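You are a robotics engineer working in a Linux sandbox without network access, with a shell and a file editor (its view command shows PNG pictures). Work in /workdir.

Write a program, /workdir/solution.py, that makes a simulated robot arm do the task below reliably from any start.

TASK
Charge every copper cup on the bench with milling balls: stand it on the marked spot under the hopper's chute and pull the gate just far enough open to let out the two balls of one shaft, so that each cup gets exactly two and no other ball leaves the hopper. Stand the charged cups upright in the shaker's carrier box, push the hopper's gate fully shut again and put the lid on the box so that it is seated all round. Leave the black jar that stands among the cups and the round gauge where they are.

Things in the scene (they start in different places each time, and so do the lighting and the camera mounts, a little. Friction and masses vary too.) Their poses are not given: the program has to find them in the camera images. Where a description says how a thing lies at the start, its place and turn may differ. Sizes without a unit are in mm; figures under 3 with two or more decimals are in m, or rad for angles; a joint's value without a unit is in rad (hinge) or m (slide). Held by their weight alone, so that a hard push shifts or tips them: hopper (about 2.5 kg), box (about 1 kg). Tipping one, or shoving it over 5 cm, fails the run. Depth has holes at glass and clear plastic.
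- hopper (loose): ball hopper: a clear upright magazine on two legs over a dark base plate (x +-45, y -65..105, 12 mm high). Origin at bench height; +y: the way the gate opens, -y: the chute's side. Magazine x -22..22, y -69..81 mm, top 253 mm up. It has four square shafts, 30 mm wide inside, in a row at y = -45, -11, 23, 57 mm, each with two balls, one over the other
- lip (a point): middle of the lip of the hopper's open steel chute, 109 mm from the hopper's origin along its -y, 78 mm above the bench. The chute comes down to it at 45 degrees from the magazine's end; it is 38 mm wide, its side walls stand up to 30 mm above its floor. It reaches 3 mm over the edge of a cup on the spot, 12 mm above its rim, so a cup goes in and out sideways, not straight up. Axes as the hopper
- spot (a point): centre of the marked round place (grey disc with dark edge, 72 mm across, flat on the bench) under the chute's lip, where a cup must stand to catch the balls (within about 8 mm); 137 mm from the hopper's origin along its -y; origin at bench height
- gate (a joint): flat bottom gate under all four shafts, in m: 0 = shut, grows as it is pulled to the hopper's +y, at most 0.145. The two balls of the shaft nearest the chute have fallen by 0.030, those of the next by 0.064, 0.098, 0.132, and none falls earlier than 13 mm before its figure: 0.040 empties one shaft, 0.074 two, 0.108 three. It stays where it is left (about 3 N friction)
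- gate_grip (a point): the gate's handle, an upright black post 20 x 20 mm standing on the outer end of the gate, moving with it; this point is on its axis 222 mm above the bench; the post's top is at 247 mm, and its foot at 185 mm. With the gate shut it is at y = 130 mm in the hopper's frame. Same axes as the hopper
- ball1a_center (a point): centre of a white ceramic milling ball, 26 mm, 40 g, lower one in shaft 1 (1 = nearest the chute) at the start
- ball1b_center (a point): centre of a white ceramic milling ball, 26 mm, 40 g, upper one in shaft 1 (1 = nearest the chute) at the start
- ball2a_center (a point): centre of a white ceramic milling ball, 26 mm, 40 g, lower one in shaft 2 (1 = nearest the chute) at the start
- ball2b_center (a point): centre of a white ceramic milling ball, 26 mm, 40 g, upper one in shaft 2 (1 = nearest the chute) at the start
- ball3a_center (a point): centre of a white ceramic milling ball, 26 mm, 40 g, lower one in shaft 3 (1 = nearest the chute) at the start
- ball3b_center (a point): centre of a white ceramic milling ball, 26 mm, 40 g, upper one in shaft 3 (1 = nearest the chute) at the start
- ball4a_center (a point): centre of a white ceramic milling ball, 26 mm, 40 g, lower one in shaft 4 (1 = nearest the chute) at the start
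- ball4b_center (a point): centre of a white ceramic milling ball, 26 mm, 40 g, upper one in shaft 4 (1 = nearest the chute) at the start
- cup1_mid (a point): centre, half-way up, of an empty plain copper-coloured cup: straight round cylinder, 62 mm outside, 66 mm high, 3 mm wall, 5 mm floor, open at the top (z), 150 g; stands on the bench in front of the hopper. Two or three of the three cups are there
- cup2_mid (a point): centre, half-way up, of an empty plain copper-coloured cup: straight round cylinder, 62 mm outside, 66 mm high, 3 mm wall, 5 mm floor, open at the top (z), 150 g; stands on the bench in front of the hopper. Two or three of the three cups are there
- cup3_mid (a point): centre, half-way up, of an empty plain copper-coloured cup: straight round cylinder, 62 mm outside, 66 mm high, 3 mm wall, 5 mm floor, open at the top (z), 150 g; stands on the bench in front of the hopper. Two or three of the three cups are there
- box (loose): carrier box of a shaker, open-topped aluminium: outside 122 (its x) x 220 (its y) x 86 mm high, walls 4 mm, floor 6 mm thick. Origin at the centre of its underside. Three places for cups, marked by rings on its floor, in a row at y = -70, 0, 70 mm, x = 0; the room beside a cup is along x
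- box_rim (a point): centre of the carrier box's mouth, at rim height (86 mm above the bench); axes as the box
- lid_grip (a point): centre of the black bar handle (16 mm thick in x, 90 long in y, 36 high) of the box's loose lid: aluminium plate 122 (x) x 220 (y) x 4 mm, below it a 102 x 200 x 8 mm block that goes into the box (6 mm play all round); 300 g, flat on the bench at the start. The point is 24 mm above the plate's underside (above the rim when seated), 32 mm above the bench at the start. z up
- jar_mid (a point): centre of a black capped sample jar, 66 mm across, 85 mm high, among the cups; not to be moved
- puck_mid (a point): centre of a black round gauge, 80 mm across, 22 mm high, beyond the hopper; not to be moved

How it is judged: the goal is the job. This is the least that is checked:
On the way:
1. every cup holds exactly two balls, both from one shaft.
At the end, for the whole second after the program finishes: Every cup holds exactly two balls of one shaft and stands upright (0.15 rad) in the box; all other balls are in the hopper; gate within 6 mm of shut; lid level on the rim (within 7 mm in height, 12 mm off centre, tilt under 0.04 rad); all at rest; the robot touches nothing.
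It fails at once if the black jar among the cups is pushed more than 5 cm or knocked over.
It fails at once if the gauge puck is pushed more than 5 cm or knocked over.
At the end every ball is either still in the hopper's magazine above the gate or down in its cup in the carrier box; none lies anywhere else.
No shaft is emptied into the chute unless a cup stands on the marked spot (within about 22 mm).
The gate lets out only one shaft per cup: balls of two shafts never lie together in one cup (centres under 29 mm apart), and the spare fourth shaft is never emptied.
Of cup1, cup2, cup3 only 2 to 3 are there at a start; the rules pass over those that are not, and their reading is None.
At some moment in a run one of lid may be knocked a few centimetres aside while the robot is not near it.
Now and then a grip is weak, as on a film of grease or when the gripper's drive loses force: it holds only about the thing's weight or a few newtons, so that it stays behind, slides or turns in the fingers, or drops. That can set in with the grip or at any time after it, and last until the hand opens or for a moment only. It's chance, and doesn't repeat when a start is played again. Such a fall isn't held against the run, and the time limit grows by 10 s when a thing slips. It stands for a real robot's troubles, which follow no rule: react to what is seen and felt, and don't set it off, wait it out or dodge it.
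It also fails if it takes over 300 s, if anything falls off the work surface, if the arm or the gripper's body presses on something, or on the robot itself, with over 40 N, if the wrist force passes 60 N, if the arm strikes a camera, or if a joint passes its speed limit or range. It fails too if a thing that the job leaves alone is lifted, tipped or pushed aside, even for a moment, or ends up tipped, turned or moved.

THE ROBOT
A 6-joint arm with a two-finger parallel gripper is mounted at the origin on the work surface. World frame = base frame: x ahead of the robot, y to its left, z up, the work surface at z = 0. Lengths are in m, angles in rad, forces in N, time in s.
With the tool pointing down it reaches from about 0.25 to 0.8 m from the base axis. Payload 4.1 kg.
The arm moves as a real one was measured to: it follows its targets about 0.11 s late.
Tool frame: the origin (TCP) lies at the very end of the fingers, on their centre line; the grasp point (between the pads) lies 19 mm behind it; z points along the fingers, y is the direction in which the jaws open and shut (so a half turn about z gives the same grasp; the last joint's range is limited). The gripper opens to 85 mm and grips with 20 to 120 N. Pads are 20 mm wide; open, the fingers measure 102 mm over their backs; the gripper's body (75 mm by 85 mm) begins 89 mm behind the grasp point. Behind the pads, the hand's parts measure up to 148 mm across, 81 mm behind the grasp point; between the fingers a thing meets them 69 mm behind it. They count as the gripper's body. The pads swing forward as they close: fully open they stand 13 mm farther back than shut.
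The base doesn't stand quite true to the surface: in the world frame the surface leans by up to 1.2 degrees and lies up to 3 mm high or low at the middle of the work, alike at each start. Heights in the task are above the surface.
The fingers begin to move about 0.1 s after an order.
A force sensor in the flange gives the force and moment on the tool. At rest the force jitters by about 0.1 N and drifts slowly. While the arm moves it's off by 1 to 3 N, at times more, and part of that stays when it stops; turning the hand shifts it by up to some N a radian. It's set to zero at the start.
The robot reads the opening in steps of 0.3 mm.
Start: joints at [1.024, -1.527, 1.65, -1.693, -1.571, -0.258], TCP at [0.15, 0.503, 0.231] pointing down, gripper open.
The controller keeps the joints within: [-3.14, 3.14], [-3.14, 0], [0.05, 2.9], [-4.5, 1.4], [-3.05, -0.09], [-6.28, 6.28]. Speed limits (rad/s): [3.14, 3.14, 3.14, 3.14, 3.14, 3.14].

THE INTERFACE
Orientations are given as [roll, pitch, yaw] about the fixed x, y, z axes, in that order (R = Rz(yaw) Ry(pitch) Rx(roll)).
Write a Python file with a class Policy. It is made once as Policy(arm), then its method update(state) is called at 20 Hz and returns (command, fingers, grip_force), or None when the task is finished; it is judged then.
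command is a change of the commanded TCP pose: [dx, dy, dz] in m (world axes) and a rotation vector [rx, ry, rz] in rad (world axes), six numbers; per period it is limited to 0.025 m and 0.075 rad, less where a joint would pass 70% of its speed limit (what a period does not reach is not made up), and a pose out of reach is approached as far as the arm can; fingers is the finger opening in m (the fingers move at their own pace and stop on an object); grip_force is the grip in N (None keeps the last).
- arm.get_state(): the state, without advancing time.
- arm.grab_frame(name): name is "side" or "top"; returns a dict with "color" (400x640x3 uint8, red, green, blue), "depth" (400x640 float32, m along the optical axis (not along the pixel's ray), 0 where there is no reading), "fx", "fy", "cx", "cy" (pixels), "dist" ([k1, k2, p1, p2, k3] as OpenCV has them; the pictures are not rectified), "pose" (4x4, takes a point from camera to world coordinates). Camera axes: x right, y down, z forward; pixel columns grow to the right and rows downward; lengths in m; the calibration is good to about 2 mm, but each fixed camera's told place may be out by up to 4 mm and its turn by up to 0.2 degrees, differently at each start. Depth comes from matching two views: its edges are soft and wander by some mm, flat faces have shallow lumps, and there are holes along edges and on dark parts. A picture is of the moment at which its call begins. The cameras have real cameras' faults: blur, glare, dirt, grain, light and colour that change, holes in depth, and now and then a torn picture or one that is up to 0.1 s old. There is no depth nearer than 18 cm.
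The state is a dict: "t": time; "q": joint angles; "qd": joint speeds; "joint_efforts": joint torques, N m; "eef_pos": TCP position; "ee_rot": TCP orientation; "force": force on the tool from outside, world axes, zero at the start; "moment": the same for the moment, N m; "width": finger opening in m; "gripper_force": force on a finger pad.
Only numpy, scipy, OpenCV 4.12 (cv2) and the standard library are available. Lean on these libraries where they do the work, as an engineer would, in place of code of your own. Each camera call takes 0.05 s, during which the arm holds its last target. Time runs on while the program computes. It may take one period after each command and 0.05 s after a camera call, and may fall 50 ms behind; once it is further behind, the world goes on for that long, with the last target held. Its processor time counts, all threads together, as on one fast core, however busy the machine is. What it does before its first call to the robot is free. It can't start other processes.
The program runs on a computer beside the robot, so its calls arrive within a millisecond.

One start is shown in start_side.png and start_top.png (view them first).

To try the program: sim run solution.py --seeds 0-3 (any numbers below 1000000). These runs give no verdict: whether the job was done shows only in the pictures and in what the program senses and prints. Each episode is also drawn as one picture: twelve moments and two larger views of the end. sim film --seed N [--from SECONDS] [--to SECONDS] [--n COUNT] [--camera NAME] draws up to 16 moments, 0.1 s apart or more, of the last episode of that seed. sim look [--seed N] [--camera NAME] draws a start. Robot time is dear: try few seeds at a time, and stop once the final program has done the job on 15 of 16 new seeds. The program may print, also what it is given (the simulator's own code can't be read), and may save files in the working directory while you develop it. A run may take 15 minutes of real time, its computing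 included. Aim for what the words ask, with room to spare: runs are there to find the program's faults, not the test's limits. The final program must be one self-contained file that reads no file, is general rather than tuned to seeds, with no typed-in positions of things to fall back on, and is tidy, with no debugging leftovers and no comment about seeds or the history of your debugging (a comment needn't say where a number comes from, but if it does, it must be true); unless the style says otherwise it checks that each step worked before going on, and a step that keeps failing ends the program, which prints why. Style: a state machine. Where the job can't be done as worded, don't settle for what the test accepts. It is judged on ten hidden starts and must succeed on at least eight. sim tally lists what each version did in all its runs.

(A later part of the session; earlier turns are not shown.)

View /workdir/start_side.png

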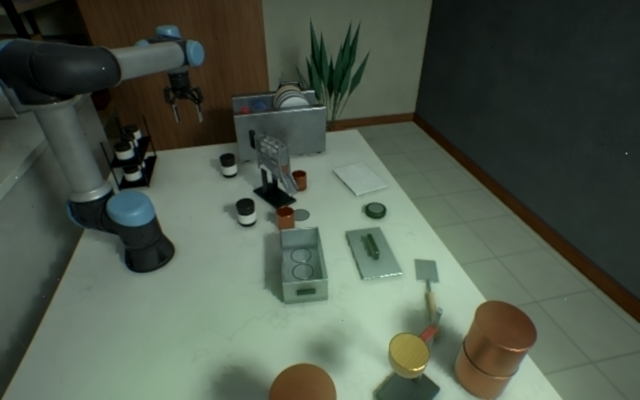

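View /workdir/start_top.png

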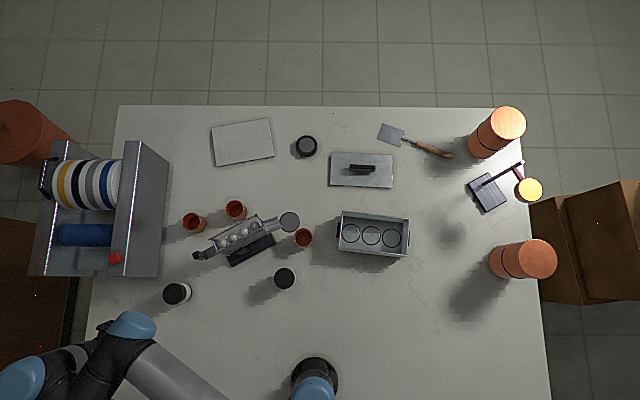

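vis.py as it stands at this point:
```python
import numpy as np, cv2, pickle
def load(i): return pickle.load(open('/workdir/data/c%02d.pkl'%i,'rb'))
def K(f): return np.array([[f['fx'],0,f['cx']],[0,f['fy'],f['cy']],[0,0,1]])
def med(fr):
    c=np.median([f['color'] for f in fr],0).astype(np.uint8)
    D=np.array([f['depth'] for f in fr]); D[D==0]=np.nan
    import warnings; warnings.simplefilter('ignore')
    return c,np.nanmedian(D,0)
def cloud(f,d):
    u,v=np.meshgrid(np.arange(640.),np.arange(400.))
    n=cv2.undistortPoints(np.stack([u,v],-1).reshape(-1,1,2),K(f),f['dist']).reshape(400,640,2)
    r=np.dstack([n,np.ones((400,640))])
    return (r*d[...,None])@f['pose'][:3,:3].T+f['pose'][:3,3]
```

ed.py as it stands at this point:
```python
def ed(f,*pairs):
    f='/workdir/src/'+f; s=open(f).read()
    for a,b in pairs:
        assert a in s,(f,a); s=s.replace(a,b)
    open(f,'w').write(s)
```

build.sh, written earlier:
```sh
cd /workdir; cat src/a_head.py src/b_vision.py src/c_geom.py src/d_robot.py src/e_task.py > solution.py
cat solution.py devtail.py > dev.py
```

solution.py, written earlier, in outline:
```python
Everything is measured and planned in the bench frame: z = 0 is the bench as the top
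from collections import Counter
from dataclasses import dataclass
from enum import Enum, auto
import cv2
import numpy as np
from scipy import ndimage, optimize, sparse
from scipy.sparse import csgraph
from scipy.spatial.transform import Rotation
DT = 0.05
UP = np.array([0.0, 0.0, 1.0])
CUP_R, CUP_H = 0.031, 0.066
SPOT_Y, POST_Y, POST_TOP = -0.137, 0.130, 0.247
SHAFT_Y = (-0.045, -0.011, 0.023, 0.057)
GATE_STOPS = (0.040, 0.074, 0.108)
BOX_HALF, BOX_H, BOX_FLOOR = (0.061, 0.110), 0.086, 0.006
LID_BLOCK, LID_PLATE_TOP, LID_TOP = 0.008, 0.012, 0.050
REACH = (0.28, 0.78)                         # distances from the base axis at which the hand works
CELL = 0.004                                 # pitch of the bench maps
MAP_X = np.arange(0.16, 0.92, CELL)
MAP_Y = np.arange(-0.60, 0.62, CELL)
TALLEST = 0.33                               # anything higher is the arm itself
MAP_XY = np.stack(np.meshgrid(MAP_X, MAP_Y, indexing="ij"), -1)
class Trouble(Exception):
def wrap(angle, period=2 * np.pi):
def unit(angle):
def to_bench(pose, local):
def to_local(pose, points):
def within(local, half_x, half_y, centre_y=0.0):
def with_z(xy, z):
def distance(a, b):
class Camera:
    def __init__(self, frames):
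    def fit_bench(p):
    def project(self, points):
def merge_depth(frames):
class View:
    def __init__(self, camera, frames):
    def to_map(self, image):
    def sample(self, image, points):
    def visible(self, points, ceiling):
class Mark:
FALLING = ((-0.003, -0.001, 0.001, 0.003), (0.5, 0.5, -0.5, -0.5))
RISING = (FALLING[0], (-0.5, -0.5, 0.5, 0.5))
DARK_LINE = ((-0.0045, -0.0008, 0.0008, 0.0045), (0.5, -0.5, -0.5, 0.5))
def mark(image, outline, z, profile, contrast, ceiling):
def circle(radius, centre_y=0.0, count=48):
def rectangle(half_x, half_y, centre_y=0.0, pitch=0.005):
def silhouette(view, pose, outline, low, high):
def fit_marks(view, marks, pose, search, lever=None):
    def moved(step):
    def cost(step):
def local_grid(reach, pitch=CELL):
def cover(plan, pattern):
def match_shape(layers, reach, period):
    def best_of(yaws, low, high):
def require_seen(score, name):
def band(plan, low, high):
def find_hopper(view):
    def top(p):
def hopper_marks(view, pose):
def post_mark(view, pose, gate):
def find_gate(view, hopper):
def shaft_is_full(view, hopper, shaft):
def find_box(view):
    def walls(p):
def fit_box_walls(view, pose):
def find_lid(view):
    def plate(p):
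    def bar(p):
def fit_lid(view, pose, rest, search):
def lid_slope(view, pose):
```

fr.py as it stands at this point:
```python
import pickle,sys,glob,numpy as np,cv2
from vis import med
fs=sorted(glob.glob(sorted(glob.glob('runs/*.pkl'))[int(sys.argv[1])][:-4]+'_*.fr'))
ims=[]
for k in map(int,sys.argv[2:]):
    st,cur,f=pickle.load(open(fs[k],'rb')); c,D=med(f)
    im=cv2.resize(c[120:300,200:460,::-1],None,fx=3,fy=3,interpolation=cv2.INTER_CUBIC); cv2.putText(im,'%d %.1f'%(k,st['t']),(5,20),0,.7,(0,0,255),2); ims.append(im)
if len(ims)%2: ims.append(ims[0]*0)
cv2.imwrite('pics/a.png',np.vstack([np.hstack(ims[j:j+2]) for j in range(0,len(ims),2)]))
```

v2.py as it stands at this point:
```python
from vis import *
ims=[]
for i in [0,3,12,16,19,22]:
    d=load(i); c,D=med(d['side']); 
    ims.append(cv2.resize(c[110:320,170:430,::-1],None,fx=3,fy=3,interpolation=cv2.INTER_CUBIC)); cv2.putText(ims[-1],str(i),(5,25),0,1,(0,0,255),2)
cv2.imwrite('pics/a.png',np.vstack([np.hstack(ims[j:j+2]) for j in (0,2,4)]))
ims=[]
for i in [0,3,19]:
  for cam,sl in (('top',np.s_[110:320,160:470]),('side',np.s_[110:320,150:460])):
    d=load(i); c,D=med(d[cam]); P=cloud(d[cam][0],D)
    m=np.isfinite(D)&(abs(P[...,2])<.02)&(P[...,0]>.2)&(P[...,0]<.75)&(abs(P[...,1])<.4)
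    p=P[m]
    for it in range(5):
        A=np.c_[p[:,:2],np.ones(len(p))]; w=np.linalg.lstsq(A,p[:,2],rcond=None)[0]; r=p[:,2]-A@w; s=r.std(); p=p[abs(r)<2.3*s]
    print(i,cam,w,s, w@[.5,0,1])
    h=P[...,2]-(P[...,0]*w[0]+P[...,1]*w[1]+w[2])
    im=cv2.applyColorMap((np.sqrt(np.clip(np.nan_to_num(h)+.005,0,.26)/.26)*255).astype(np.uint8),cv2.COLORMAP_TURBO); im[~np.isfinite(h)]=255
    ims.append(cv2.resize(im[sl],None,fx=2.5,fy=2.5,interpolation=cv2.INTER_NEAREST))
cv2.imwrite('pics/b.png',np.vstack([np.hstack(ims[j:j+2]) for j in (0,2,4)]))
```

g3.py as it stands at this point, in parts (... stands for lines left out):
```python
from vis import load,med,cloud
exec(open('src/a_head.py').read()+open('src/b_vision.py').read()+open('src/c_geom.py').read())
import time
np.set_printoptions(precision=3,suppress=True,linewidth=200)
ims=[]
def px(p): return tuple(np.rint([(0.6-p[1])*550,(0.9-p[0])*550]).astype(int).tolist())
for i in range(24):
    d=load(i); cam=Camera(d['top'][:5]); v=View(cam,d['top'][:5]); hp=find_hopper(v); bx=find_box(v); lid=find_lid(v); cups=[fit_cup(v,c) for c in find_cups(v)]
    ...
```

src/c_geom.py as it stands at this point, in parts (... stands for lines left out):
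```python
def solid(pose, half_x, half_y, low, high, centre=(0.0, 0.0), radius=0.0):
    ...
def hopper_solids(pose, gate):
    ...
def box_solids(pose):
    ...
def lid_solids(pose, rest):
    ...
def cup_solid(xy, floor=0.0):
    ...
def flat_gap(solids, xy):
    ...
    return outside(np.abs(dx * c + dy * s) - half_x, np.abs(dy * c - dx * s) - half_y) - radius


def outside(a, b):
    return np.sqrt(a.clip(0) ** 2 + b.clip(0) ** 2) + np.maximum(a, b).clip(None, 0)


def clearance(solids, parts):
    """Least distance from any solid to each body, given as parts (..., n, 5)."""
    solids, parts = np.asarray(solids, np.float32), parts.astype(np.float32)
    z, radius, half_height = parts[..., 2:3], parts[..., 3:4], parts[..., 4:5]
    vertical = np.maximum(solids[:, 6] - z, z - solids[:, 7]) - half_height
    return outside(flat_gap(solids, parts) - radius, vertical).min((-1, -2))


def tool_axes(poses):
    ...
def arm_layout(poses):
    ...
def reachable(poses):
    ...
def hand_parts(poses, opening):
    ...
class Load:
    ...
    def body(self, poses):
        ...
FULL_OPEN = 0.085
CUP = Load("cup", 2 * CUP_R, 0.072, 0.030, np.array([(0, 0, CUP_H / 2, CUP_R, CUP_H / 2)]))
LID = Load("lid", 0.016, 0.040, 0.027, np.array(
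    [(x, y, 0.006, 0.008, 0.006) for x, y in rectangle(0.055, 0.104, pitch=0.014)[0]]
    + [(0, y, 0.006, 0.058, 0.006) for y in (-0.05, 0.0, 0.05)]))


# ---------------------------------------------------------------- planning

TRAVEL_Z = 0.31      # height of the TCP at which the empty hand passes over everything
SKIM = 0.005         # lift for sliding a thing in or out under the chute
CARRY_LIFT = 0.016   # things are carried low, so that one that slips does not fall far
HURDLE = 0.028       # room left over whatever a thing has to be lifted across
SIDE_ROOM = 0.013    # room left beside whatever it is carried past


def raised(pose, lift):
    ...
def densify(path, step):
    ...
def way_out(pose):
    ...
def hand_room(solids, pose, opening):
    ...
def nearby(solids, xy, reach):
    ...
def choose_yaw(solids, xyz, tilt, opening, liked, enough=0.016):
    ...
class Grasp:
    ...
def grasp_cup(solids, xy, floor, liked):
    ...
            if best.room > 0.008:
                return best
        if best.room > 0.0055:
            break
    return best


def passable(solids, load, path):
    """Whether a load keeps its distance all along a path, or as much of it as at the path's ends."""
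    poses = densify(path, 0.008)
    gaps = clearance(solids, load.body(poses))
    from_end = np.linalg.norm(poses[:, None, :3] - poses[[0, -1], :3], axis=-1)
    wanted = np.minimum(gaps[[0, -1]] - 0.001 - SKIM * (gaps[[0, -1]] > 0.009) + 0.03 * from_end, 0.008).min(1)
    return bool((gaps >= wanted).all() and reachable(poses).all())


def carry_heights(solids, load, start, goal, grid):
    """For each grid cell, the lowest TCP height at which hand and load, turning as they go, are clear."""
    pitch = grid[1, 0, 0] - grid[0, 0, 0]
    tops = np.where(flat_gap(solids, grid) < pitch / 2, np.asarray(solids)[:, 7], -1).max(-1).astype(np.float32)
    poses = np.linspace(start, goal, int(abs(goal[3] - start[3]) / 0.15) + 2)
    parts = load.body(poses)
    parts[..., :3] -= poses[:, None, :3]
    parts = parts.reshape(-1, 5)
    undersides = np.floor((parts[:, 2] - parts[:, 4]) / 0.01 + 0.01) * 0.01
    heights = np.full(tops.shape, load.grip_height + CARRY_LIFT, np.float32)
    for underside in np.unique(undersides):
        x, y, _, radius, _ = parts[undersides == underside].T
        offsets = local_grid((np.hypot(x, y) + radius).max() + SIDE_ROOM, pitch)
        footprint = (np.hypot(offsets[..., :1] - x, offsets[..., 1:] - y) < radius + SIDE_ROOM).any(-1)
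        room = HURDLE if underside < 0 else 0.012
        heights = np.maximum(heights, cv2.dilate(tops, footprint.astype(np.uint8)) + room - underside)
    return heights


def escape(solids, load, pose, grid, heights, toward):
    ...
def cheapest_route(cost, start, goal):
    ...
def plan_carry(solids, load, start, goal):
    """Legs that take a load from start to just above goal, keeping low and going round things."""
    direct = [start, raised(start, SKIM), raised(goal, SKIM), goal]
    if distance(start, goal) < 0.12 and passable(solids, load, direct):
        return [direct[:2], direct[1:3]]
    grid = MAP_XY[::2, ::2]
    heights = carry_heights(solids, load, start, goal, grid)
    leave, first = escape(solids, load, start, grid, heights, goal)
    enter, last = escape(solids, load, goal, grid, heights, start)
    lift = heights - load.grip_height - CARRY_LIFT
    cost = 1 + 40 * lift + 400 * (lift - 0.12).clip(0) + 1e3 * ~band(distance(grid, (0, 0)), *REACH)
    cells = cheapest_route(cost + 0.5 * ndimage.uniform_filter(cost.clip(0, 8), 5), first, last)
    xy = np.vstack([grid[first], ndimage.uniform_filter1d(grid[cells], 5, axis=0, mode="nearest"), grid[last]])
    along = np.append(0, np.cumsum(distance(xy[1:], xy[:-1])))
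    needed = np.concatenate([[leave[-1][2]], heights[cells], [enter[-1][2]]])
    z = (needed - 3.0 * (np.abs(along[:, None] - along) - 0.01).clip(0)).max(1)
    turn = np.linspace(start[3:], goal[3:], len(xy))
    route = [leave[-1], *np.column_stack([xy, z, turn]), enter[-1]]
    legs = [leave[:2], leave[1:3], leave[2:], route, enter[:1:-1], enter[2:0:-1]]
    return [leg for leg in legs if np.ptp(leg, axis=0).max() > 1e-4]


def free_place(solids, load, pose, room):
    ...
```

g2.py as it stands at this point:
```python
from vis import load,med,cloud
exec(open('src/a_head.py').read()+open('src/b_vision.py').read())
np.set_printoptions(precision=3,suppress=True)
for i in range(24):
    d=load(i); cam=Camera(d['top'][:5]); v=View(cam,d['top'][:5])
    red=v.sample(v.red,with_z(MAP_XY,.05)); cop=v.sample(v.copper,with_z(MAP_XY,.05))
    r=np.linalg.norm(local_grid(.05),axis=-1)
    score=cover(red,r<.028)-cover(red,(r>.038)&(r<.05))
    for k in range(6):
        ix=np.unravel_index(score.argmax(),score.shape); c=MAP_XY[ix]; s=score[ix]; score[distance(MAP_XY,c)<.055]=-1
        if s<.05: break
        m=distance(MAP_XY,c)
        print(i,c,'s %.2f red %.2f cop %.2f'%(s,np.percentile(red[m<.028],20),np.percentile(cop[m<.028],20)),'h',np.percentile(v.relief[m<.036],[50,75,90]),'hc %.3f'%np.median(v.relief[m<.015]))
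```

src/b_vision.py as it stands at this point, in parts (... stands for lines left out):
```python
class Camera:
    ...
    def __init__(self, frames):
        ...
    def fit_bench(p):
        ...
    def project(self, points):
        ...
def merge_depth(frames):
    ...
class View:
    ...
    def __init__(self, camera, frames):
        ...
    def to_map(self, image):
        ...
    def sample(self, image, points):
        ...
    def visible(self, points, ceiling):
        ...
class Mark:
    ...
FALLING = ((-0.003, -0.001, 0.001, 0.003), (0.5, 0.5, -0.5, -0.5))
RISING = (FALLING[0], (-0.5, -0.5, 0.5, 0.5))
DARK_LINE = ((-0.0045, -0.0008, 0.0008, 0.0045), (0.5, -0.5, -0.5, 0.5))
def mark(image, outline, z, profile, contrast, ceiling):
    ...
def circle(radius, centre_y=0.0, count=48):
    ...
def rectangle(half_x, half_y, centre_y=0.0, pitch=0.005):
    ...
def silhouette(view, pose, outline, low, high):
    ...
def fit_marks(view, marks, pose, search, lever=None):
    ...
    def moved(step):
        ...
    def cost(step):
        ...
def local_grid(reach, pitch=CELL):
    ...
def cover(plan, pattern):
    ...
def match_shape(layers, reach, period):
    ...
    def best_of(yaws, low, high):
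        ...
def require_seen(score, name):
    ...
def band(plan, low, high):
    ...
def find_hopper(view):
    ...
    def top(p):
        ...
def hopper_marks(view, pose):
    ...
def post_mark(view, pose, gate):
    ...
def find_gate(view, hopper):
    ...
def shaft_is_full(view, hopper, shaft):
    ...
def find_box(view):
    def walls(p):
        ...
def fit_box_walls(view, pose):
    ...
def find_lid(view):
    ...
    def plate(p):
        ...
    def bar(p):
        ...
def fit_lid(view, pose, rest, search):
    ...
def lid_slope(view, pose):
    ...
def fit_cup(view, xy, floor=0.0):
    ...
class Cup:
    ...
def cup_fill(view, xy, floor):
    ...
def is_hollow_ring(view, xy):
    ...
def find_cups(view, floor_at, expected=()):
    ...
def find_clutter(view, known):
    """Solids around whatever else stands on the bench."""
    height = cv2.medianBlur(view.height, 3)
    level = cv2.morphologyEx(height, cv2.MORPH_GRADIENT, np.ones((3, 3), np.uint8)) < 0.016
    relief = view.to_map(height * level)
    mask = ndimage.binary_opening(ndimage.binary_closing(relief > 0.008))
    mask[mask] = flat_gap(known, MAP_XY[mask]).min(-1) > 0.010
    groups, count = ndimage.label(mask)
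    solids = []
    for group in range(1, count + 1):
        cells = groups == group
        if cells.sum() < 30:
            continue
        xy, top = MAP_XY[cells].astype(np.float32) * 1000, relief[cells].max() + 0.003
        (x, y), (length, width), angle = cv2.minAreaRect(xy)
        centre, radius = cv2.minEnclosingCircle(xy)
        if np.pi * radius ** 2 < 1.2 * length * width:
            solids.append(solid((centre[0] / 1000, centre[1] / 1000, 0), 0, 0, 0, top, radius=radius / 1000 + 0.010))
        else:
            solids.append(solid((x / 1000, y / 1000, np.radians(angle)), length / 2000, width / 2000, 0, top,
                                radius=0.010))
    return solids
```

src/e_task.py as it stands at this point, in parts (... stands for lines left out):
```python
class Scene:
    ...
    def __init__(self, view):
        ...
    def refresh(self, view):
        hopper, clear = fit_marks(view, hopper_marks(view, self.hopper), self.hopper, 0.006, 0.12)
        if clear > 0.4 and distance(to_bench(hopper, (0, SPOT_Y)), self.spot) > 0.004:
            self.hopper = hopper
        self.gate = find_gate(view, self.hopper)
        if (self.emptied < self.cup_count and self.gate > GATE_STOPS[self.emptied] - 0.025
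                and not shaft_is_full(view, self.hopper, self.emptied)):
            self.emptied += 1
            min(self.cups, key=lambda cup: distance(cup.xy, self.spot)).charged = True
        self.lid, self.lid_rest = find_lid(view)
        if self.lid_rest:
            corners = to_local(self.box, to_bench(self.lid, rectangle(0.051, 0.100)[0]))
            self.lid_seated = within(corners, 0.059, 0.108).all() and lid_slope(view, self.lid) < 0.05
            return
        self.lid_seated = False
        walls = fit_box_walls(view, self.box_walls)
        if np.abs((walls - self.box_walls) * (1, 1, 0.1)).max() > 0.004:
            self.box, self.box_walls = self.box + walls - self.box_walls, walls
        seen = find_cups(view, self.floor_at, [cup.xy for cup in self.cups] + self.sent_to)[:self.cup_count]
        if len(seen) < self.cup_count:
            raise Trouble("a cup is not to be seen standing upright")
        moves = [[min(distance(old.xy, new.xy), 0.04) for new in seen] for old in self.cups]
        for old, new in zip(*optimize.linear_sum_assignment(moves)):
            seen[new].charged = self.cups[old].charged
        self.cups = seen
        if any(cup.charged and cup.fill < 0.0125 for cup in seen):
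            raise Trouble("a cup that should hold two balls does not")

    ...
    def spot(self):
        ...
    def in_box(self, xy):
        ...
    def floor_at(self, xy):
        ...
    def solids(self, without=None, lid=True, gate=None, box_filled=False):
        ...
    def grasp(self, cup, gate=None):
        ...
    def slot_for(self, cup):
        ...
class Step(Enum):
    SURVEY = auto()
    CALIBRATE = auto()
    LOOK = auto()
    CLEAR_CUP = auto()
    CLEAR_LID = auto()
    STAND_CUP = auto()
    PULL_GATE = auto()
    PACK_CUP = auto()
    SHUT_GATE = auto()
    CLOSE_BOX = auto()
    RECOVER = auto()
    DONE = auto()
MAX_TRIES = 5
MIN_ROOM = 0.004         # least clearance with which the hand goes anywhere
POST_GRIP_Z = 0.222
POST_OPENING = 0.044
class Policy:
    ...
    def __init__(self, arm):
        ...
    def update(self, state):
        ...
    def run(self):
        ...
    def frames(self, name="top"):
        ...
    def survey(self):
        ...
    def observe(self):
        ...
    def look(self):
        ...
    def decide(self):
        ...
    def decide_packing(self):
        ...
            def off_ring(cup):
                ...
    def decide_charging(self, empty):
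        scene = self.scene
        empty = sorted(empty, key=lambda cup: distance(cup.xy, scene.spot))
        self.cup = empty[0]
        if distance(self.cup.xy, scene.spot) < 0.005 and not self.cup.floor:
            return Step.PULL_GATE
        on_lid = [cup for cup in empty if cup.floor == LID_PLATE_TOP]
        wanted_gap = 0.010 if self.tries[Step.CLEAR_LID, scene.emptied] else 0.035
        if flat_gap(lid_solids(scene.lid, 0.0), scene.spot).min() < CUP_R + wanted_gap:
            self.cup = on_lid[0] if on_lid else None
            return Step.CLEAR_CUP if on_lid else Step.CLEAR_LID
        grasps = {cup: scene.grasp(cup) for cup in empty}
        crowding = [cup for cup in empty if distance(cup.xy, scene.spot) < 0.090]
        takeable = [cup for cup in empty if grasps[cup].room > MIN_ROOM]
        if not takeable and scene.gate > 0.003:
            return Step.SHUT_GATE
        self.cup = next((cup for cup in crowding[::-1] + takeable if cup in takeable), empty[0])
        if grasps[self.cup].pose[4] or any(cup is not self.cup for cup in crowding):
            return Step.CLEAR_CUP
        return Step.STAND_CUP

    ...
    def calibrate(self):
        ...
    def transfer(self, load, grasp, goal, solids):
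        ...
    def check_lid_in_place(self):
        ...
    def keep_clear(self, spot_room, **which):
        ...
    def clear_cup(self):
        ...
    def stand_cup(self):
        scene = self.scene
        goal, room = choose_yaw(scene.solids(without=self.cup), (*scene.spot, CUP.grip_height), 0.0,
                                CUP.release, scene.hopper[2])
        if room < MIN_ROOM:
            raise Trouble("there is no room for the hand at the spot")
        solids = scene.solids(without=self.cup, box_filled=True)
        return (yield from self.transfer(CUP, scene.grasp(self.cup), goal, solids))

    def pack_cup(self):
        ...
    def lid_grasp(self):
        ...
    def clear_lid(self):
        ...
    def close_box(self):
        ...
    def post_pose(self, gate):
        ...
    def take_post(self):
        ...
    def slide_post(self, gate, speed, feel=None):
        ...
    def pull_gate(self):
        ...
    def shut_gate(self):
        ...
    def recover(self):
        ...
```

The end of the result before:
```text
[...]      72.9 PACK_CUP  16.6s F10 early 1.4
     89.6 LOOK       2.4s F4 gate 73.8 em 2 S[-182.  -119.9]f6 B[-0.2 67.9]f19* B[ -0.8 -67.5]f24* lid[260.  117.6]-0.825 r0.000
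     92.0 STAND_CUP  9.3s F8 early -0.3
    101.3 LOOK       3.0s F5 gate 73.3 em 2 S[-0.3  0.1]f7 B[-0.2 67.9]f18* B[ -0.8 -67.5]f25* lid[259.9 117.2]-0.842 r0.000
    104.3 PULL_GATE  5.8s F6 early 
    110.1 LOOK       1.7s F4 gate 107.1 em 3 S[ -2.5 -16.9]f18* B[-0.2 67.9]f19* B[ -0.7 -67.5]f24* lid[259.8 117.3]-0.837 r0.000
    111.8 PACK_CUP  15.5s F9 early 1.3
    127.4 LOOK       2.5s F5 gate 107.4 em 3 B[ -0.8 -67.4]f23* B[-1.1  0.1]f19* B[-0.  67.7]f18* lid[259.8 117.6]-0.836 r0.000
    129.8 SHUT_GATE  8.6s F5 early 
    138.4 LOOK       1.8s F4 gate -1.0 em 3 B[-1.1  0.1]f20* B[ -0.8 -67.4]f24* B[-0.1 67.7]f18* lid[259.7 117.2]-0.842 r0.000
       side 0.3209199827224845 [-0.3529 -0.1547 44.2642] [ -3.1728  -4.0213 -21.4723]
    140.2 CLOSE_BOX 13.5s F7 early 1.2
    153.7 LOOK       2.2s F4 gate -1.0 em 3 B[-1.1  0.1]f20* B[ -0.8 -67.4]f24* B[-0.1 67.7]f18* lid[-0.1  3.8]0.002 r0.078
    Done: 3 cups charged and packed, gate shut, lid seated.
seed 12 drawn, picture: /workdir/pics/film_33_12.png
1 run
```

```bash
cd /workdir; cat > rep.py <<'E'
from solution import *
from vis import med
import glob,pickle,sys
def replay(key):
    sc=None
    for f in sorted(glob.glob('runs/*%s*_*.fr'%key)):
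        st,cur,fr=pickle.load(open(f,'rb'))
        if sc is None: cam=Camera(fr); v=View(cam,fr); sc=Scene(v)
        else:
            v=View(cam,fr)
            try: sc.refresh(v)
            except Trouble as e: print(e)
        yield sc,v,fr,st
E
cat > d1.py <<'E'
from rep import *
np.set_printoptions(precision=3,suppress=True,linewidth=200)
for sc,v,fr,st in replay('13661460'): pass
print(sc.lid,sc.box,sc.hopper); S=sc.solids(lid=False,box_filled=True)
p=np.array([*sc.lid[:2],.027,sc.lid[2],0]); 
for z in (0,.005,.02,.05,.1): print(z,[round(float(clearance(s[None],LID.body(raised(p,z)))),3) for s in S])
g=np.array([*sc.box[:2],.141,sc.box[2],0]); print([round(float(clearance(s[None],LID.body(g))),3) for s in S])
print(np.array(sc.clutter))
cv2.imwrite('pics/a.png',cv2.resize(med(fr)[0][100:320,160:480,::-1],None,fx=4,fy=4,interpolation=cv2.INTER_CUBIC))
ims=[]
for k in ('05998807558','13661460','34220271','54580241'):
    last=None
    for sc,v,fr,st in replay(k):
        if not sc.lid_rest: last=(cam_u:=v.camera.project(with_z(sc.box[:2],.04)).astype(int),med(fr)[0])
    u,c=last; im=c[u[1]-25:u[1]+25,u[0]-42:u[0]+42,::-1]; ims.append(cv2.resize(((im/im.max())**.7*255).astype(np.uint8),None,fx=8,fy=8,interpolation=cv2.INTER_CUBIC))
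cv2.imwrite('pics/b.png',np.vstack([np.hstack(ims[:2]),np.hstack(ims[2:])]))
E
python3 d1.py
```

View /workdir/pics/a.png

View /workdir/pics/b.png

```text
[ 0.706 -0.095  0.466] [ 0.541 -0.332 -0.085] [0.468 0.214 0.495]
0 [0.175, 0.194, 0.214, 0.164, 0.207, 0.298, 0.192, 0.353, 0.379, 0.182, 0.249, 0.266, 0.081, 0.081, 0.103, 0.53, 0.485, 0.358, 0.241, 0.276, 0.127, -0.012, 0.305, 0.141, 0.081, 0.213, 0.162, 0.125]
0.005 [0.173, 0.192, 0.212, 0.162, 0.207, 0.298, 0.193, 0.355, 0.38, 0.182, 0.249, 0.266, 0.081, 0.081, 0.103, 0.53, 0.485, 0.359, 0.241, 0.277, 0.127, -0.017, 0.305, 0.141, 0.081, 0.213, 0.162, 0.125]
0.02 [0.168, 0.187, 0.206, 0.156, 0.207, 0.298, 0.197, 0.36, 0.382, 0.182, 0.249, 0.266, 0.081, 0.081, 0.103, 0.53, 0.485, 0.363, 0.241, 0.28, 0.127, -0.01, 0.305, 0.141, 0.081, 0.213, 0.162, 0.125]
0.05 [0.163, 0.18, 0.197, 0.149, 0.211, 0.298, 0.208, 0.371, 0.388, 0.182, 0.249, 0.266, 0.081, 0.081, 0.103, 0.53, 0.485, 0.372, 0.241, 0.288, 0.131, 0.02, 0.305, 0.143, 0.081, 0.213, 0.162, 0.125]
0.1 [0.162, 0.177, 0.192, 0.148, 0.225, 0.298, 0.203, 0.358, 0.398, 0.182, 0.249, 0.267, 0.082, 0.082, 0.106, 0.53, 0.485, 0.393, 0.242, 0.303, 0.151, 0.07, 0.305, 0.161, 0.082, 0.215, 0.165, 0.128]
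[0.323, 0.336, 0.35, 0.311, 0.368, 0.444, 0.359, 0.502, 0.542, 0.028, 0.028, 0.039, 0.028, 0.028, 0.039, 0.653, 0.727, 0.144, 0.338, 0.074, 0.412, 0.237, 0.168, 0.171, 0.028, 0.042, 0.042, 0.042]
[[ 0.268  0.439  0.     0.     0.     0.041  0.     0.094]
 [ 0.52   0.567  0.014  0.192  0.046  0.01   0.     0.268]
 [ 0.384 -0.588  1.571  0.008  0.032  0.01   0.     0.204]
 [ 0.378  0.14   0.     0.     0.     0.038  0.     0.088]
 [ 0.618 -0.564 -0.     0.062  0.032  0.01   0.     0.238]
 [ 0.799  0.277  0.18   0.077  0.104  0.01   0.     0.019]
 [ 0.774 -0.004  0.     0.     0.     0.057  0.     0.03 ]
 [ 0.798 -0.564  1.571  0.032  0.05   0.01   0.     0.206]
 [ 0.774 -0.419  1.285  0.067  0.013  0.01   0.     0.021]]
```

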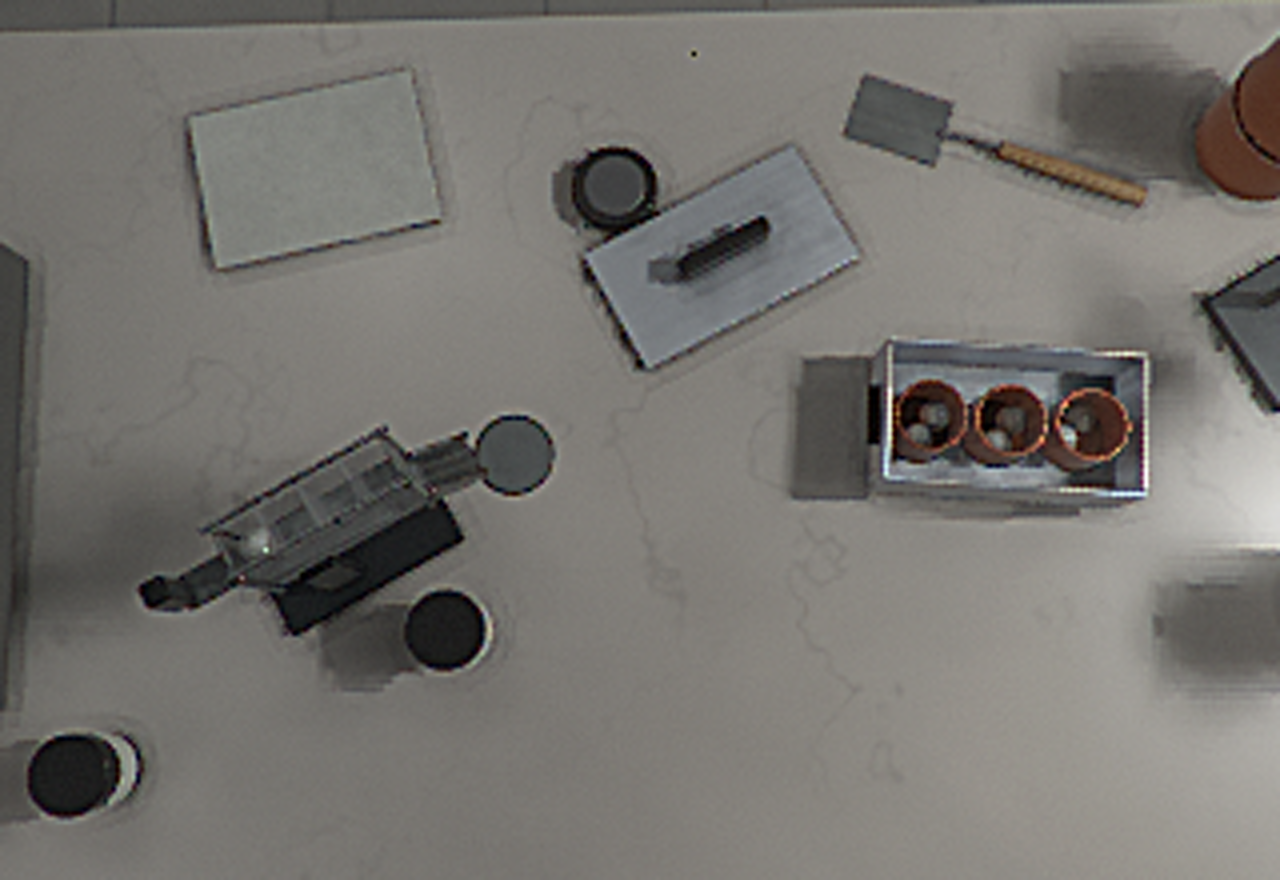

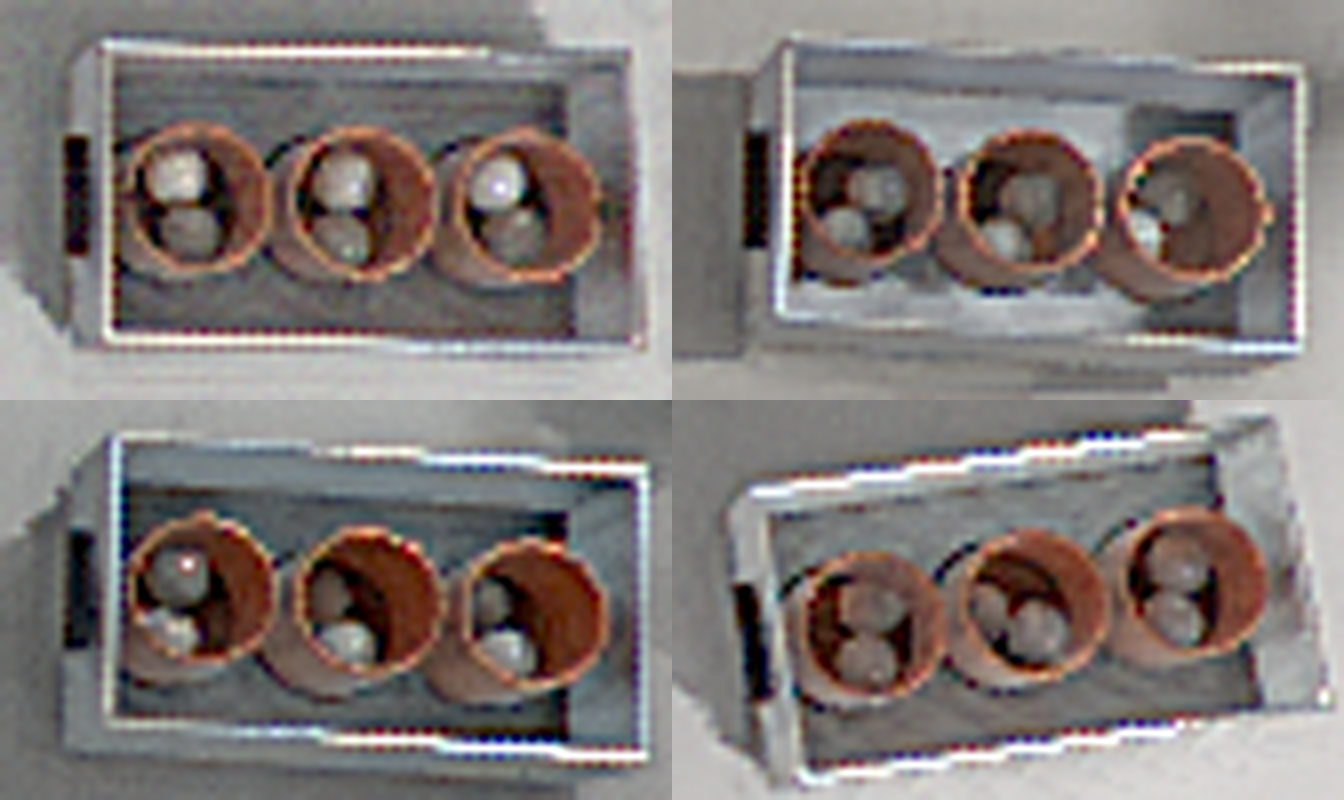

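```bash
cd /workdir; python3 - <<'E'
from ed import ed
s=open('src/c_geom.py').read()
a=s.index("def passable"); b=s.index("def carry_heights")
s=s[:a]+'''def passable(solids, load, path):
    """Whether a load keeps its distance from each solid, or as much of it as it has at the path's ends."""
    poses = densify(path, 0.008)
    gaps = gaps_to(solids, load.body(poses))
    at_ends = (gaps[[0, -1]] - 0.001).clip(None, 0.005)
    wanted = (at_ends + 0.03 * distance(poses[:, None], poses[[0, -1]])[..., None]).min(1).clip(None, 0.008)
    return bool((gaps >= wanted).all() and reachable(poses).all())


def trimmed(solids, load, pose):
    """The solids, cut back where their margins overlap a load that really rests there."""
    solids = np.array(solids)
    thing = load.body(pose)[-len(load.parts):]
    overlap = (0.001 - (flat_gap(solids, thing) - thing[:, 3:4]).min(0)).clip(0)
    solids[:, 5] -= overlap * (gaps_to(solids, thing) < 0.001)
    return solids


'''+s[b:]
open('src/c_geom.py','w').write(s)
ed('c_geom.py',
('''def clearance(solids, parts):
    """Least distance from any solid to each body, given as parts (..., n, 5)."""''','''def gaps_to(solids, parts):
    """Distance from each body, given as parts (..., n, 5), to each solid."""'''),
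('''vertical).min((-1, -2))
''','''vertical).min(-2)


def clearance(solids, parts):
    return gaps_to(solids, parts).min(-1)
'''),
("SKIM = 0.005","SKIM = 0.004"),
("    direct = [start,","    solids = trimmed(solids, load, start)\n    direct = [start,"))
ed('b_vision.py',
("        centre, radius = cv2.minEnclosingCircle(xy)\n","        centre, radius = cv2.minEnclosingCircle(xy)\n        rim = np.clip(0.12 * top, 0.003, 0.010)     # the taller a thing, the more of its edge depth loses\n"),
("radius / 1000 + 0.010","radius / 1000 + rim"),("radius=0.010))","radius=rim))"))
ed('e_task.py',("cup.fill < 0.0125","cup.fill < 0.011"),
('''        goal, room = choose_yaw(scene.solids(without=self.cup), (*scene.spot, CUP.grip_height), 0.0,
                                CUP.release, scene.hopper[2])''','''        aim = to_bench(scene.hopper, (0.0, SPOT_Y + 0.0015, CUP.grip_height))    # the balls push the cup outwards
        goal, room = choose_yaw(scene.solids(without=self.cup), aim, 0.0, CUP.release, scene.hopper[2])'''),
("distance(self.cup.xy, scene.spot) < 0.005 and","distance(self.cup.xy, scene.spot) < 0.0055 and"))
E
bash build.sh
cat > mock.py <<'E'
import sys,io,contextlib,time,pickle
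import solution as S
from solution import *
from multiprocessing import Pool
CL=[[0.268,0.439,0,0,0,.041,0,.094],[.52,.567,.014,.192,.046,.01,0,.268],[.384,-.588,1.571,.008,.032,.01,0,.204],[.618,-.564,0,.062,.032,.01,0,.238],[.799,.277,.18,.077,.104,.003,0,.019],[.798,-.564,1.571,.032,.05,.01,0,.206],[.774,-.419,1.285,.067,.013,.003,0,.021]]
class Cam: bench_rot=Rotation.identity(); bench_origin=np.zeros(3)
def outline(p,hx,hy,cy=0): return to_bench(p,rectangle(hx,hy,cy)[0])
def layout(r):
    U=r.uniform
    while 1:
        sc=Scene.__new__(Scene); sc.hopper=np.array([U(.45,.66),U(.04,.26),U(-.55,.65)]); sc.box=np.array([U(.32,.56),U(-.41,-.2),U(-.15,.15)])
        sc.lid=np.array([U(.57,.71),U(-.28,-.07),U(-1.57,1.57)]); sc.lid_rest=0.;sc.lid_seated=False; sc.gate=0.;sc.emptied=0; sc.cups=[]; sc.sent_to=[]
        puck=solid((U(.76,.83),U(-.02,.12),0),0,0,0,.03,radius=.048); sc.clutter=[tuple(c) for c in CL]+[puck]
        hop=[solid(sc.hopper,.045,.125,0,1,(0,.015))]; bx=[solid(sc.box,.061,.122,0,1)]
        if flat_gap(hop+bx+sc.clutter,outline(sc.lid,*BOX_HALF)).min()<.012 or flat_gap(hop+sc.clutter,outline(sc.box,.061,.122)).min()<.02 or flat_gap(sc.clutter,outline(sc.hopper,.045,.125,.015)).min()<.01 or flat_gap(bx+sc.clutter,sc.spot).min()<.045: continue
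        occ=hop+bx+lid_solids(sc.lid,0)+sc.clutter; pts=[]
        n=r.integers(2,4)
        while len(pts)<n+1:
            p=np.array([U(.29,.57),U(-.2,.43)])
            if flat_gap(occ,p).min()>.031+.013 and all(distance(p,q)>.088 for q in pts) and (pts or distance(p,sc.spot)>.09): pts.append(p)
        sc.clutter.append(solid((*pts[0],0),0,0,0,.09,radius=.039)); sc.cups=[Cup(p,0.,.005) for p in pts[1:]]; sc.cup_count=n
        return sc
class M(Policy):
    def survey(s):
        yield NO_MOVE
        s.scene=s.sc0; s.robot=Robot(s.state,Cam); return s.decide()
    def check_lid_in_place(s): pass
    def observe(s):
        ref=s.scene.refresh; s.scene.refresh=lambda v:None; s.frames=lambda:None; S.View=lambda a,b:None
        yield from super().observe()
        sc=s.scene; s.n+=1
        if s.n==s.knock and not sc.lid_rest:
            d=unit(s.r.uniform(0,6.28))*.005
            for k in range(10):
                p=sc.lid+(*d,0); o=sc.solids(lid=False); o=o[o[:,6]<.01]
                if flat_gap(o,outline(p,*BOX_HALF)).min()<.0: break
                sc.lid=p
    def pull_gate(s):
        r=yield from super().pull_gate(); sc=s.scene; sc.gate=GATE_STOPS[sc.emptied]; sc.emptied+=1; s.cup.charged=True
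        p=to_bench(sc.hopper,(0,SPOT_Y-.016))
        if flat_gap(sc.solids(without=s.cup)[9:],p).min()>CUP_R: s.cup.xy=p
        return r
    def shut_gate(s):
        r=yield from super().shut_gate(); s.scene.gate=0.; return r
    def transfer(s,load,g,goal,solids):
        s.seq.append(load.name[0]+('T' if g.pose[4] else '')); s.cur=(load,)
        r=yield from super().transfer(load,g,goal,solids); sc=s.scene
        if load is CUP: s.cup.xy=goal[:2].copy(); s.cup.floor=sc.floor_at(goal[:2])
        else:
            sc.lid=np.array([*goal[:2],goal[3]]); sc.lid_rest=.078*sc.in_box(goal); sc.lid_seated=bool(sc.lid_rest)
        return r
def run(seed):
    r=np.random.default_rng(seed); p=M(None); p.sc0=layout(r); p.r=r; p.n=0; p.knock=r.integers(1,8); p.seq=[]; p.cur=None
    pos=np.array([.1495,.5032,.2312]); R=Rotation.from_euler('xyz',[np.pi,0,1.282]); t=0; w=.085; out=io.StringIO(); worst=(1,); q6=[]; mx=0; last=None; hi=0
    with contextlib.redirect_stdout(out):
        while t<400:
            st=dict(t=t,eef_pos=pos,ee_rot=R.as_euler('xyz'),qd=np.zeros(6),force=np.zeros(3),width=w,gripper_force=20.)
            c=p.update(st)
            if c is None: break
            t+=.05; pos=pos+c[0][:3]; R=Rotation.from_rotvec(c[0][3:])*R
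            mx=max(mx,np.linalg.norm(c[0][:3])/.025,np.linalg.norm(c[0][3:])/.075)
            w={48:.062,2:.016,6:.02}.get(round(c[1]*1e3),c[1]); rb=p.robot
            if rb:
                q6.append(arm_layout(rb.pose)[1]-rb.pose[3]-1.571)
                if rb.load and int(t*20)%2:
                    sol=p.scene.solids(without=p.cup if rb.load is CUP else None,lid=rb.load is CUP)
                    if not(rb.load is LID and p.scene.in_box(rb.pose) and rb.pose[2]<.13):
                        g=gaps_to(sol,rb.load.body(rb.pose))
                        if g.min()<worst[0]: worst=(round(float(g.min()),4),int(g.argmin()),rb.load.name,rb.pose.round(3))
    return seed,round(t),''.join(p.seq),worst,round(mx,2),np.round([min(q6),max(q6)],1),out.getvalue()
if __name__=='__main__':
    n=0;T=[]
    for x in Pool(4).imap(run,range(int(sys.argv[1]),int(sys.argv[2]))):
        T.append(x[1]); ok=x[-1].startswith('Done'); n+='Done' in x[-1]
        if not ok or x[3][0]<.003 or x[4]>1 or abs(x[5]).max()>5.8 or 'T' in x[2]: print(*x[:-1],x[-1][:110].replace('\n','|'),x[-1][-40:].strip())
    print(n,len(T),np.percentile(T,[50,90,100]))
E
time OMP_NUM_THREADS=1 OPENBLAS_NUM_THREADS=1 python3 mock.py 0 200
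```

```text
0 143 lccccccl (0.0002, 23, 'lid', array([ 0.629, -0.15 ,  0.028, -3.005,  0.   ])) 0.9 [-3.   2.9] Done: 3 cups charged and packed, gate shut, lid seated.| rged and packed, gate shut, lid seated.
1 139 ccccccl (-0.0015, 13, 'lid', array([ 0.666, -0.192,  0.035,  0.156,  0.   ])) 0.9 [-2.9  2.8] Done: 3 cups charged and packed, gate shut, lid seated.| rged and packed, gate shut, lid seated.
3 150 cccccTccl (0.004, 3, 'cup', array([ 0.522, -0.032,  0.028, -2.73 ,  0.   ])) 0.9 [-2.9  3.6] Done: 3 cups charged and packed, gate shut, lid seated.| rged and packed, gate shut, lid seated.
4 105 ccccl (0.0026, 12, 'lid', array([ 0.683, -0.253,  0.035,  0.342,  0.   ])) 0.9 [-3.1  2.1] Done: 2 cups charged and packed, gate shut, lid seated.| rged and packed, gate shut, lid seated.
7 126 ccccTccl (0.004, 3, 'cup', array([ 0.632,  0.112,  0.027, -2.761,  0.   ])) 0.9 [-3.   2.1] Done: 2 cups charged and packed, gate shut, lid seated.| rged and packed, gate shut, lid seated.
13 105 ccccl (-0.0009, 21, 'lid', array([ 0.671, -0.316,  0.035, -1.853,  0.   ])) 0.9 [-0.5  2.1] Done: 2 cups charged and packed, gate shut, lid seated.| rged and packed, gate shut, lid seated.
14 152 lccccccl (0.0024, 12, 'lid', array([ 0.662, -0.126,  0.043, -3.245,  0.   ])) 0.9 [-2.9  2.1] Done: 3 cups charged and packed, gate shut, lid seated.| rged and packed, gate shut, lid seated.
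24 137 ccccccl (0.0012, 21, 'lid', array([ 0.691, -0.277,  0.035, -2.38 ,  0.   ])) 0.9 [-2.9  2.3] Done: 3 cups charged and packed, gate shut, lid seated.| rged and packed, gate shut, lid seated.
26 140 ccccccl (0.0018, 12, 'lid', array([ 0.632, -0.267,  0.043,  0.171,  0.   ])) 0.9 [-2.9  2.9] Done: 3 cups charged and packed, gate shut, lid seated.| rged and packed, gate shut, lid seated.
28 161 cccclccl (0.0024, 24, 'cup', array([ 0.684,  0.092,  0.033, -2.773,  0.   ])) 0.9 [-2.9  2.3] Done: 3 cups charged and packed, gate shut, lid seated.| rged and packed, gate shut, lid seated.
30 137 ccccccl (0.0012, 24, 'cup', array([ 0.55 , -0.052,  0.038, -3.222,  0.   ])) 0.9 [-2.9  2.5] Done: 3 cups charged and packed, gate shut, lid seated.| rged and packed, gate shut, lid seated.
31 123 lccccl (-0.002, 14, 'lid', array([ 0.536, -0.174,  0.043, -1.472,  0.   ])) 0.9 [-2.9  3.4] Done: 2 cups charged and packed, gate shut, lid seated.| rged and packed, gate shut, lid seated.
34 150 cccccTccl (0.004, 3, 'cup', array([ 0.416,  0.101,  0.028, -3.4  ,  0.   ])) 0.9 [-3.   2.7] Done: 3 cups charged and packed, gate shut, lid seated.| rged and packed, gate shut, lid seated.
35 103 ccccl (0.0022, 24, 'cup', array([ 0.559, -0.064,  0.033, -0.121,  0.   ])) 0.9 [-2.8  2.6] Done: 2 cups charged and packed, gate shut, lid seated.| rged and packed, gate shut, lid seated.
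36 111 cclccl (-0.0004, 22, 'lid', array([ 0.642, -0.071,  0.028, -3.939,  0.   ])) 0.9 [-2.9  2.1] Done: 2 cups charged and packed, gate shut, lid seated.| rged and packed, gate shut, lid seated.
44 144 cccccTccl (0.004, 3, 'cup', array([ 0.428,  0.031,  0.027, -0.306,  0.   ])) 0.9 [-2.8  1.2] Done: 3 cups charged and packed, gate shut, lid seated.| rged and packed, gate shut, lid seated.
49 98 ccccl (-0.0008, 22, 'lid', array([ 0.721, -0.056,  0.043, -3.112,  0.   ])) 0.9 [-1.2  2.5] Done: 2 cups charged and packed, gate shut, lid seated.| rged and packed, gate shut, lid seated.
52 104 ccccl (0.0005, 23, 'lid', array([ 0.604, -0.264,  0.03 , -0.805,  0.   ])) 0.9 [-3.1  2.4] Done: 2 cups charged and packed, gate shut, lid seated.| rged and packed, gate shut, lid seated.
54 104 ccccl (0.0009, 12, 'lid', array([ 0.643, -0.298,  0.035, -1.803,  0.   ])) 0.9 [-0.4  2.9] Done: 2 cups charged and packed, gate shut, lid seated.| rged and packed, gate shut, lid seated.
57 115 lccccl (0.0016, 12, 'lid', array([ 0.586, -0.207,  0.043, -0.657,  0.   ])) 0.9 [-2.8  1.3] Done: 2 cups charged and packed, gate shut, lid seated.| rged and packed, gate shut, lid seated.
63 102 ccccl (0.0003, 12, 'lid', array([ 0.599, -0.199,  0.043, -0.271,  0.   ])) 0.9 [-2.8  2.7] Done: 2 cups charged and packed, gate shut, lid seated.| rged and packed, gate shut, lid seated.
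64 104 ccccl (0.0001, 12, 'lid', array([ 0.662, -0.126,  0.043,  0.205,  0.   ])) 0.9 [-2.9  1.4] Done: 2 cups charged and packed, gate shut, lid seated.| rged and packed, gate shut, lid seated.
65 136 ccccccl (0.0002, 12, 'lid', array([ 0.562, -0.255,  0.043, -1.117,  0.   ])) 0.9 [-2.9  2.5] Done: 3 cups charged and packed, gate shut, lid seated.| rged and packed, gate shut, lid seated.
70 139 ccccccl (-0.0001, 12, 'lid', array([ 0.554, -0.279,  0.035, -1.306,  0.   ])) 0.9 [-3.   2.9] Done: 3 cups charged and packed, gate shut, lid seated.| rged and packed, gate shut, lid seated.
73 148 cccccTccl (0.004, 3, 'cup', array([ 0.517,  0.012,  0.028, -2.8  ,  0.   ])) 0.9 [-3.   2.1] Done: 3 cups charged and packed, gate shut, lid seated.| rged and packed, gate shut, lid seated.
81 107 ccccl (0.0005, 12, 'lid', array([ 0.576, -0.141,  0.035, -4.089,  0.   ])) 0.9 [-0.3  3.4] Done: 2 cups charged and packed, gate shut, lid seated.| rged and packed, gate shut, lid seated.
85 167 lcclccccl (0.0019, 24, 'cup', array([ 0.593, -0.065,  0.031, -3.061,  0.   ])) 0.9 [-1.3  2.4] Done: 3 cups charged and packed, gate shut, lid seated.| rged and packed, gate shut, lid seated.
86 142 cccTcccclllll (0.004, 3, 'cup', array([ 0.605, -0.055,  0.028, -2.953,  0.   ])) 0.9 [-3.   2.2] 140.3 s: there is no room to grasp the lid (in CLOSE_BOX)|140.7 s: there is no room to grasp the lid (in CLOSE o room to grasp the lid (in CLOSE_BOX).
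89 145 ccccccl (-0.0001, 22, 'lid', array([ 0.717, -0.109,  0.043, -0.641,  0.   ])) 0.9 [-3.   2.1] Done: 3 cups charged and packed, gate shut, lid seated.| rged and packed, gate shut, lid seated.
95 102 ccccl (0.002, 24, 'cup', array([ 0.446, -0.032,  0.033, -0.279,  0.   ])) 0.9 [-3.   2.7] Done: 2 cups charged and packed, gate shut, lid seated.| rged and packed, gate shut, lid seated.
96 33 cccccc (0.004, 3, 'cup', array([ 0.618,  0.067,  0.027, -3.034,  0.   ])) 0.9 [-1.5  2.3] 31.2 s: there is no way to carry the cup (in PACK_CUP)|31.6 s: there is no way to carry the cup (in PACK_CUP)| no way to carry the cup (in PACK_CUP).
98 12 ccccc (1,) 0.9 [-0.3  2.1] 10.4 s: there is no way to carry the cup (in STAND_CUP)|10.8 s: there is no way to carry the cup (in STAND_CUP no way to carry the cup (in STAND_CUP).
104 69 cccccccc (0.004, 3, 'cup', array([ 0.621,  0.084,  0.028, -2.701,  0.   ])) 0.9 [-2.9  2. ] 67.1 s: there is no way to carry the cup (in PACK_CUP)|67.5 s: there is no way to carry the cup (in PACK_CUP)| no way to carry the cup (in PACK_CUP).
111 140 ccTcccTcl (-0.0, 3, 'cup', array([ 0.448, -0.07 ,  0.026, -0.6  ,  0.   ])) 0.9 [-3.   2.5] Done: 2 cups charged and packed, gate shut, lid seated.| rged and packed, gate shut, lid seated.
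114 99 ccccl (0.0021, 12, 'lid', array([ 0.546, -0.063,  0.043, -0.321,  0.   ])) 0.9 [-3.   2.8] Done: 2 cups charged and packed, gate shut, lid seated.| rged and packed, gate shut, lid seated.
116 123 ccccTccl (0.004, 3, 'cup', array([ 0.561,  0.136,  0.027, -2.563,  0.   ])) 0.9 [-3.   3.4] Done: 2 cups charged and packed, gate shut, lid seated.| rged and packed, gate shut, lid seated.
124 119 lcclccl (0.0012, 24, 'cup', array([ 0.506, -0.05 ,  0.033, -0.189,  0.   ])) 0.9 [-2.9  2.6] Done: 2 cups charged and packed, gate shut, lid seated.| rged and packed, gate shut, lid seated.
129 91 cccclllll (0.004, 3, 'cup', array([ 0.569, -0.047,  0.028, -3.117,  0.   ])) 0.9 [-2.8  2.4] 89.4 s: there is no room to grasp the lid (in CLOSE_BOX)|89.8 s: there is no room to grasp the lid (in CLOSE_B o room to grasp the lid (in CLOSE_BOX).
147 147 cccccTccl (0.004, 3, 'cup', array([ 0.442,  0.099,  0.027, -3.352,  0.   ])) 0.9 [-3.   2.6] Done: 3 cups charged and packed, gate shut, lid seated.| rged and packed, gate shut, lid seated.
151 167 lcccTlccccl (0.004, 3, 'cup', array([ 0.427, -0.051,  0.028, -3.343,  0.   ])) 0.9 [-3.2  2.6] Done: 3 cups charged and packed, gate shut, lid seated.| rged and packed, gate shut, lid seated.
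153 165 lcccccTccl (-0.0, 23, 'lid', array([ 0.639, -0.116,  0.031, -1.22 ,  0.   ])) 0.9 [-2.9  2.1] Done: 3 cups charged and packed, gate shut, lid seated.| rged and packed, gate shut, lid seated.
154 113 lccccl (0.0015, 24, 'cup', array([ 0.527,  0.039,  0.034, -3.446,  0.   ])) 0.9 [-1.   2.7] Done: 2 cups charged and packed, gate shut, lid seated.| rged and packed, gate shut, lid seated.
158 152 lccccccl (-0.0015, 13, 'lid', array([ 0.599, -0.072,  0.028, -1.118,  0.   ])) 0.9 [-3.1  2.1] Done: 3 cups charged and packed, gate shut, lid seated.| rged and packed, gate shut, lid seated.
165 146 ccccccl (0.0003, 12, 'lid', array([ 0.575, -0.237,  0.043, -0.161,  0.   ])) 0.9 [-3.   2.1] Done: 3 cups charged and packed, gate shut, lid seated.| rged and packed, gate shut, lid seated.
169 116 cccTccl (0.004, 3, 'cup', array([ 0.55 ,  0.072,  0.027, -3.139,  0.   ])) 0.9 [-0.3  2.4] Done: 2 cups charged and packed, gate shut, lid seated.| rged and packed, gate shut, lid seated.
171 115 cccTccl (0.004, 3, 'cup', array([0.485, 0.072, 0.028, 0.101, 0.   ])) 0.9 [-2.9  3.9] Done: 2 cups charged and packed, gate shut, lid seated.| rged and packed, gate shut, lid seated.
174 108 ccccl (0.001, 23, 'lid', array([ 0.615, -0.077,  0.03 ,  0.327,  0.   ])) 0.9 [-2.9  2.1] Done: 2 cups charged and packed, gate shut, lid seated.| rged and packed, gate shut, lid seated.
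188 135 ccccccl (-0.0019, 13, 'lid', array([ 0.631, -0.216,  0.035, -2.677,  0.   ])) 0.9 [-0.5  2.1] Done: 3 cups charged and packed, gate shut, lid seated.| rged and packed, gate shut, lid seated.
191 144 cccccTccl (0.004, 3, 'cup', array([ 0.574,  0.11 ,  0.028, -2.634,  0.   ])) 0.9 [-3.   2.1] Done: 3 cups charged and packed, gate shut, lid seated.| rged and packed, gate shut, lid seated.
193 115 lccccl (0.0023, 24, 'cup', array([ 0.601, -0.051,  0.033, -2.847,  0.   ])) 0.9 [-2.9  2.1] Done: 2 cups charged and packed, gate shut, lid seated.| rged and packed, gate shut, lid seated.
195 200 [132. 152. 167.]

real	0m51.110s
user	3m18.115s
sys	0m3.057s
```

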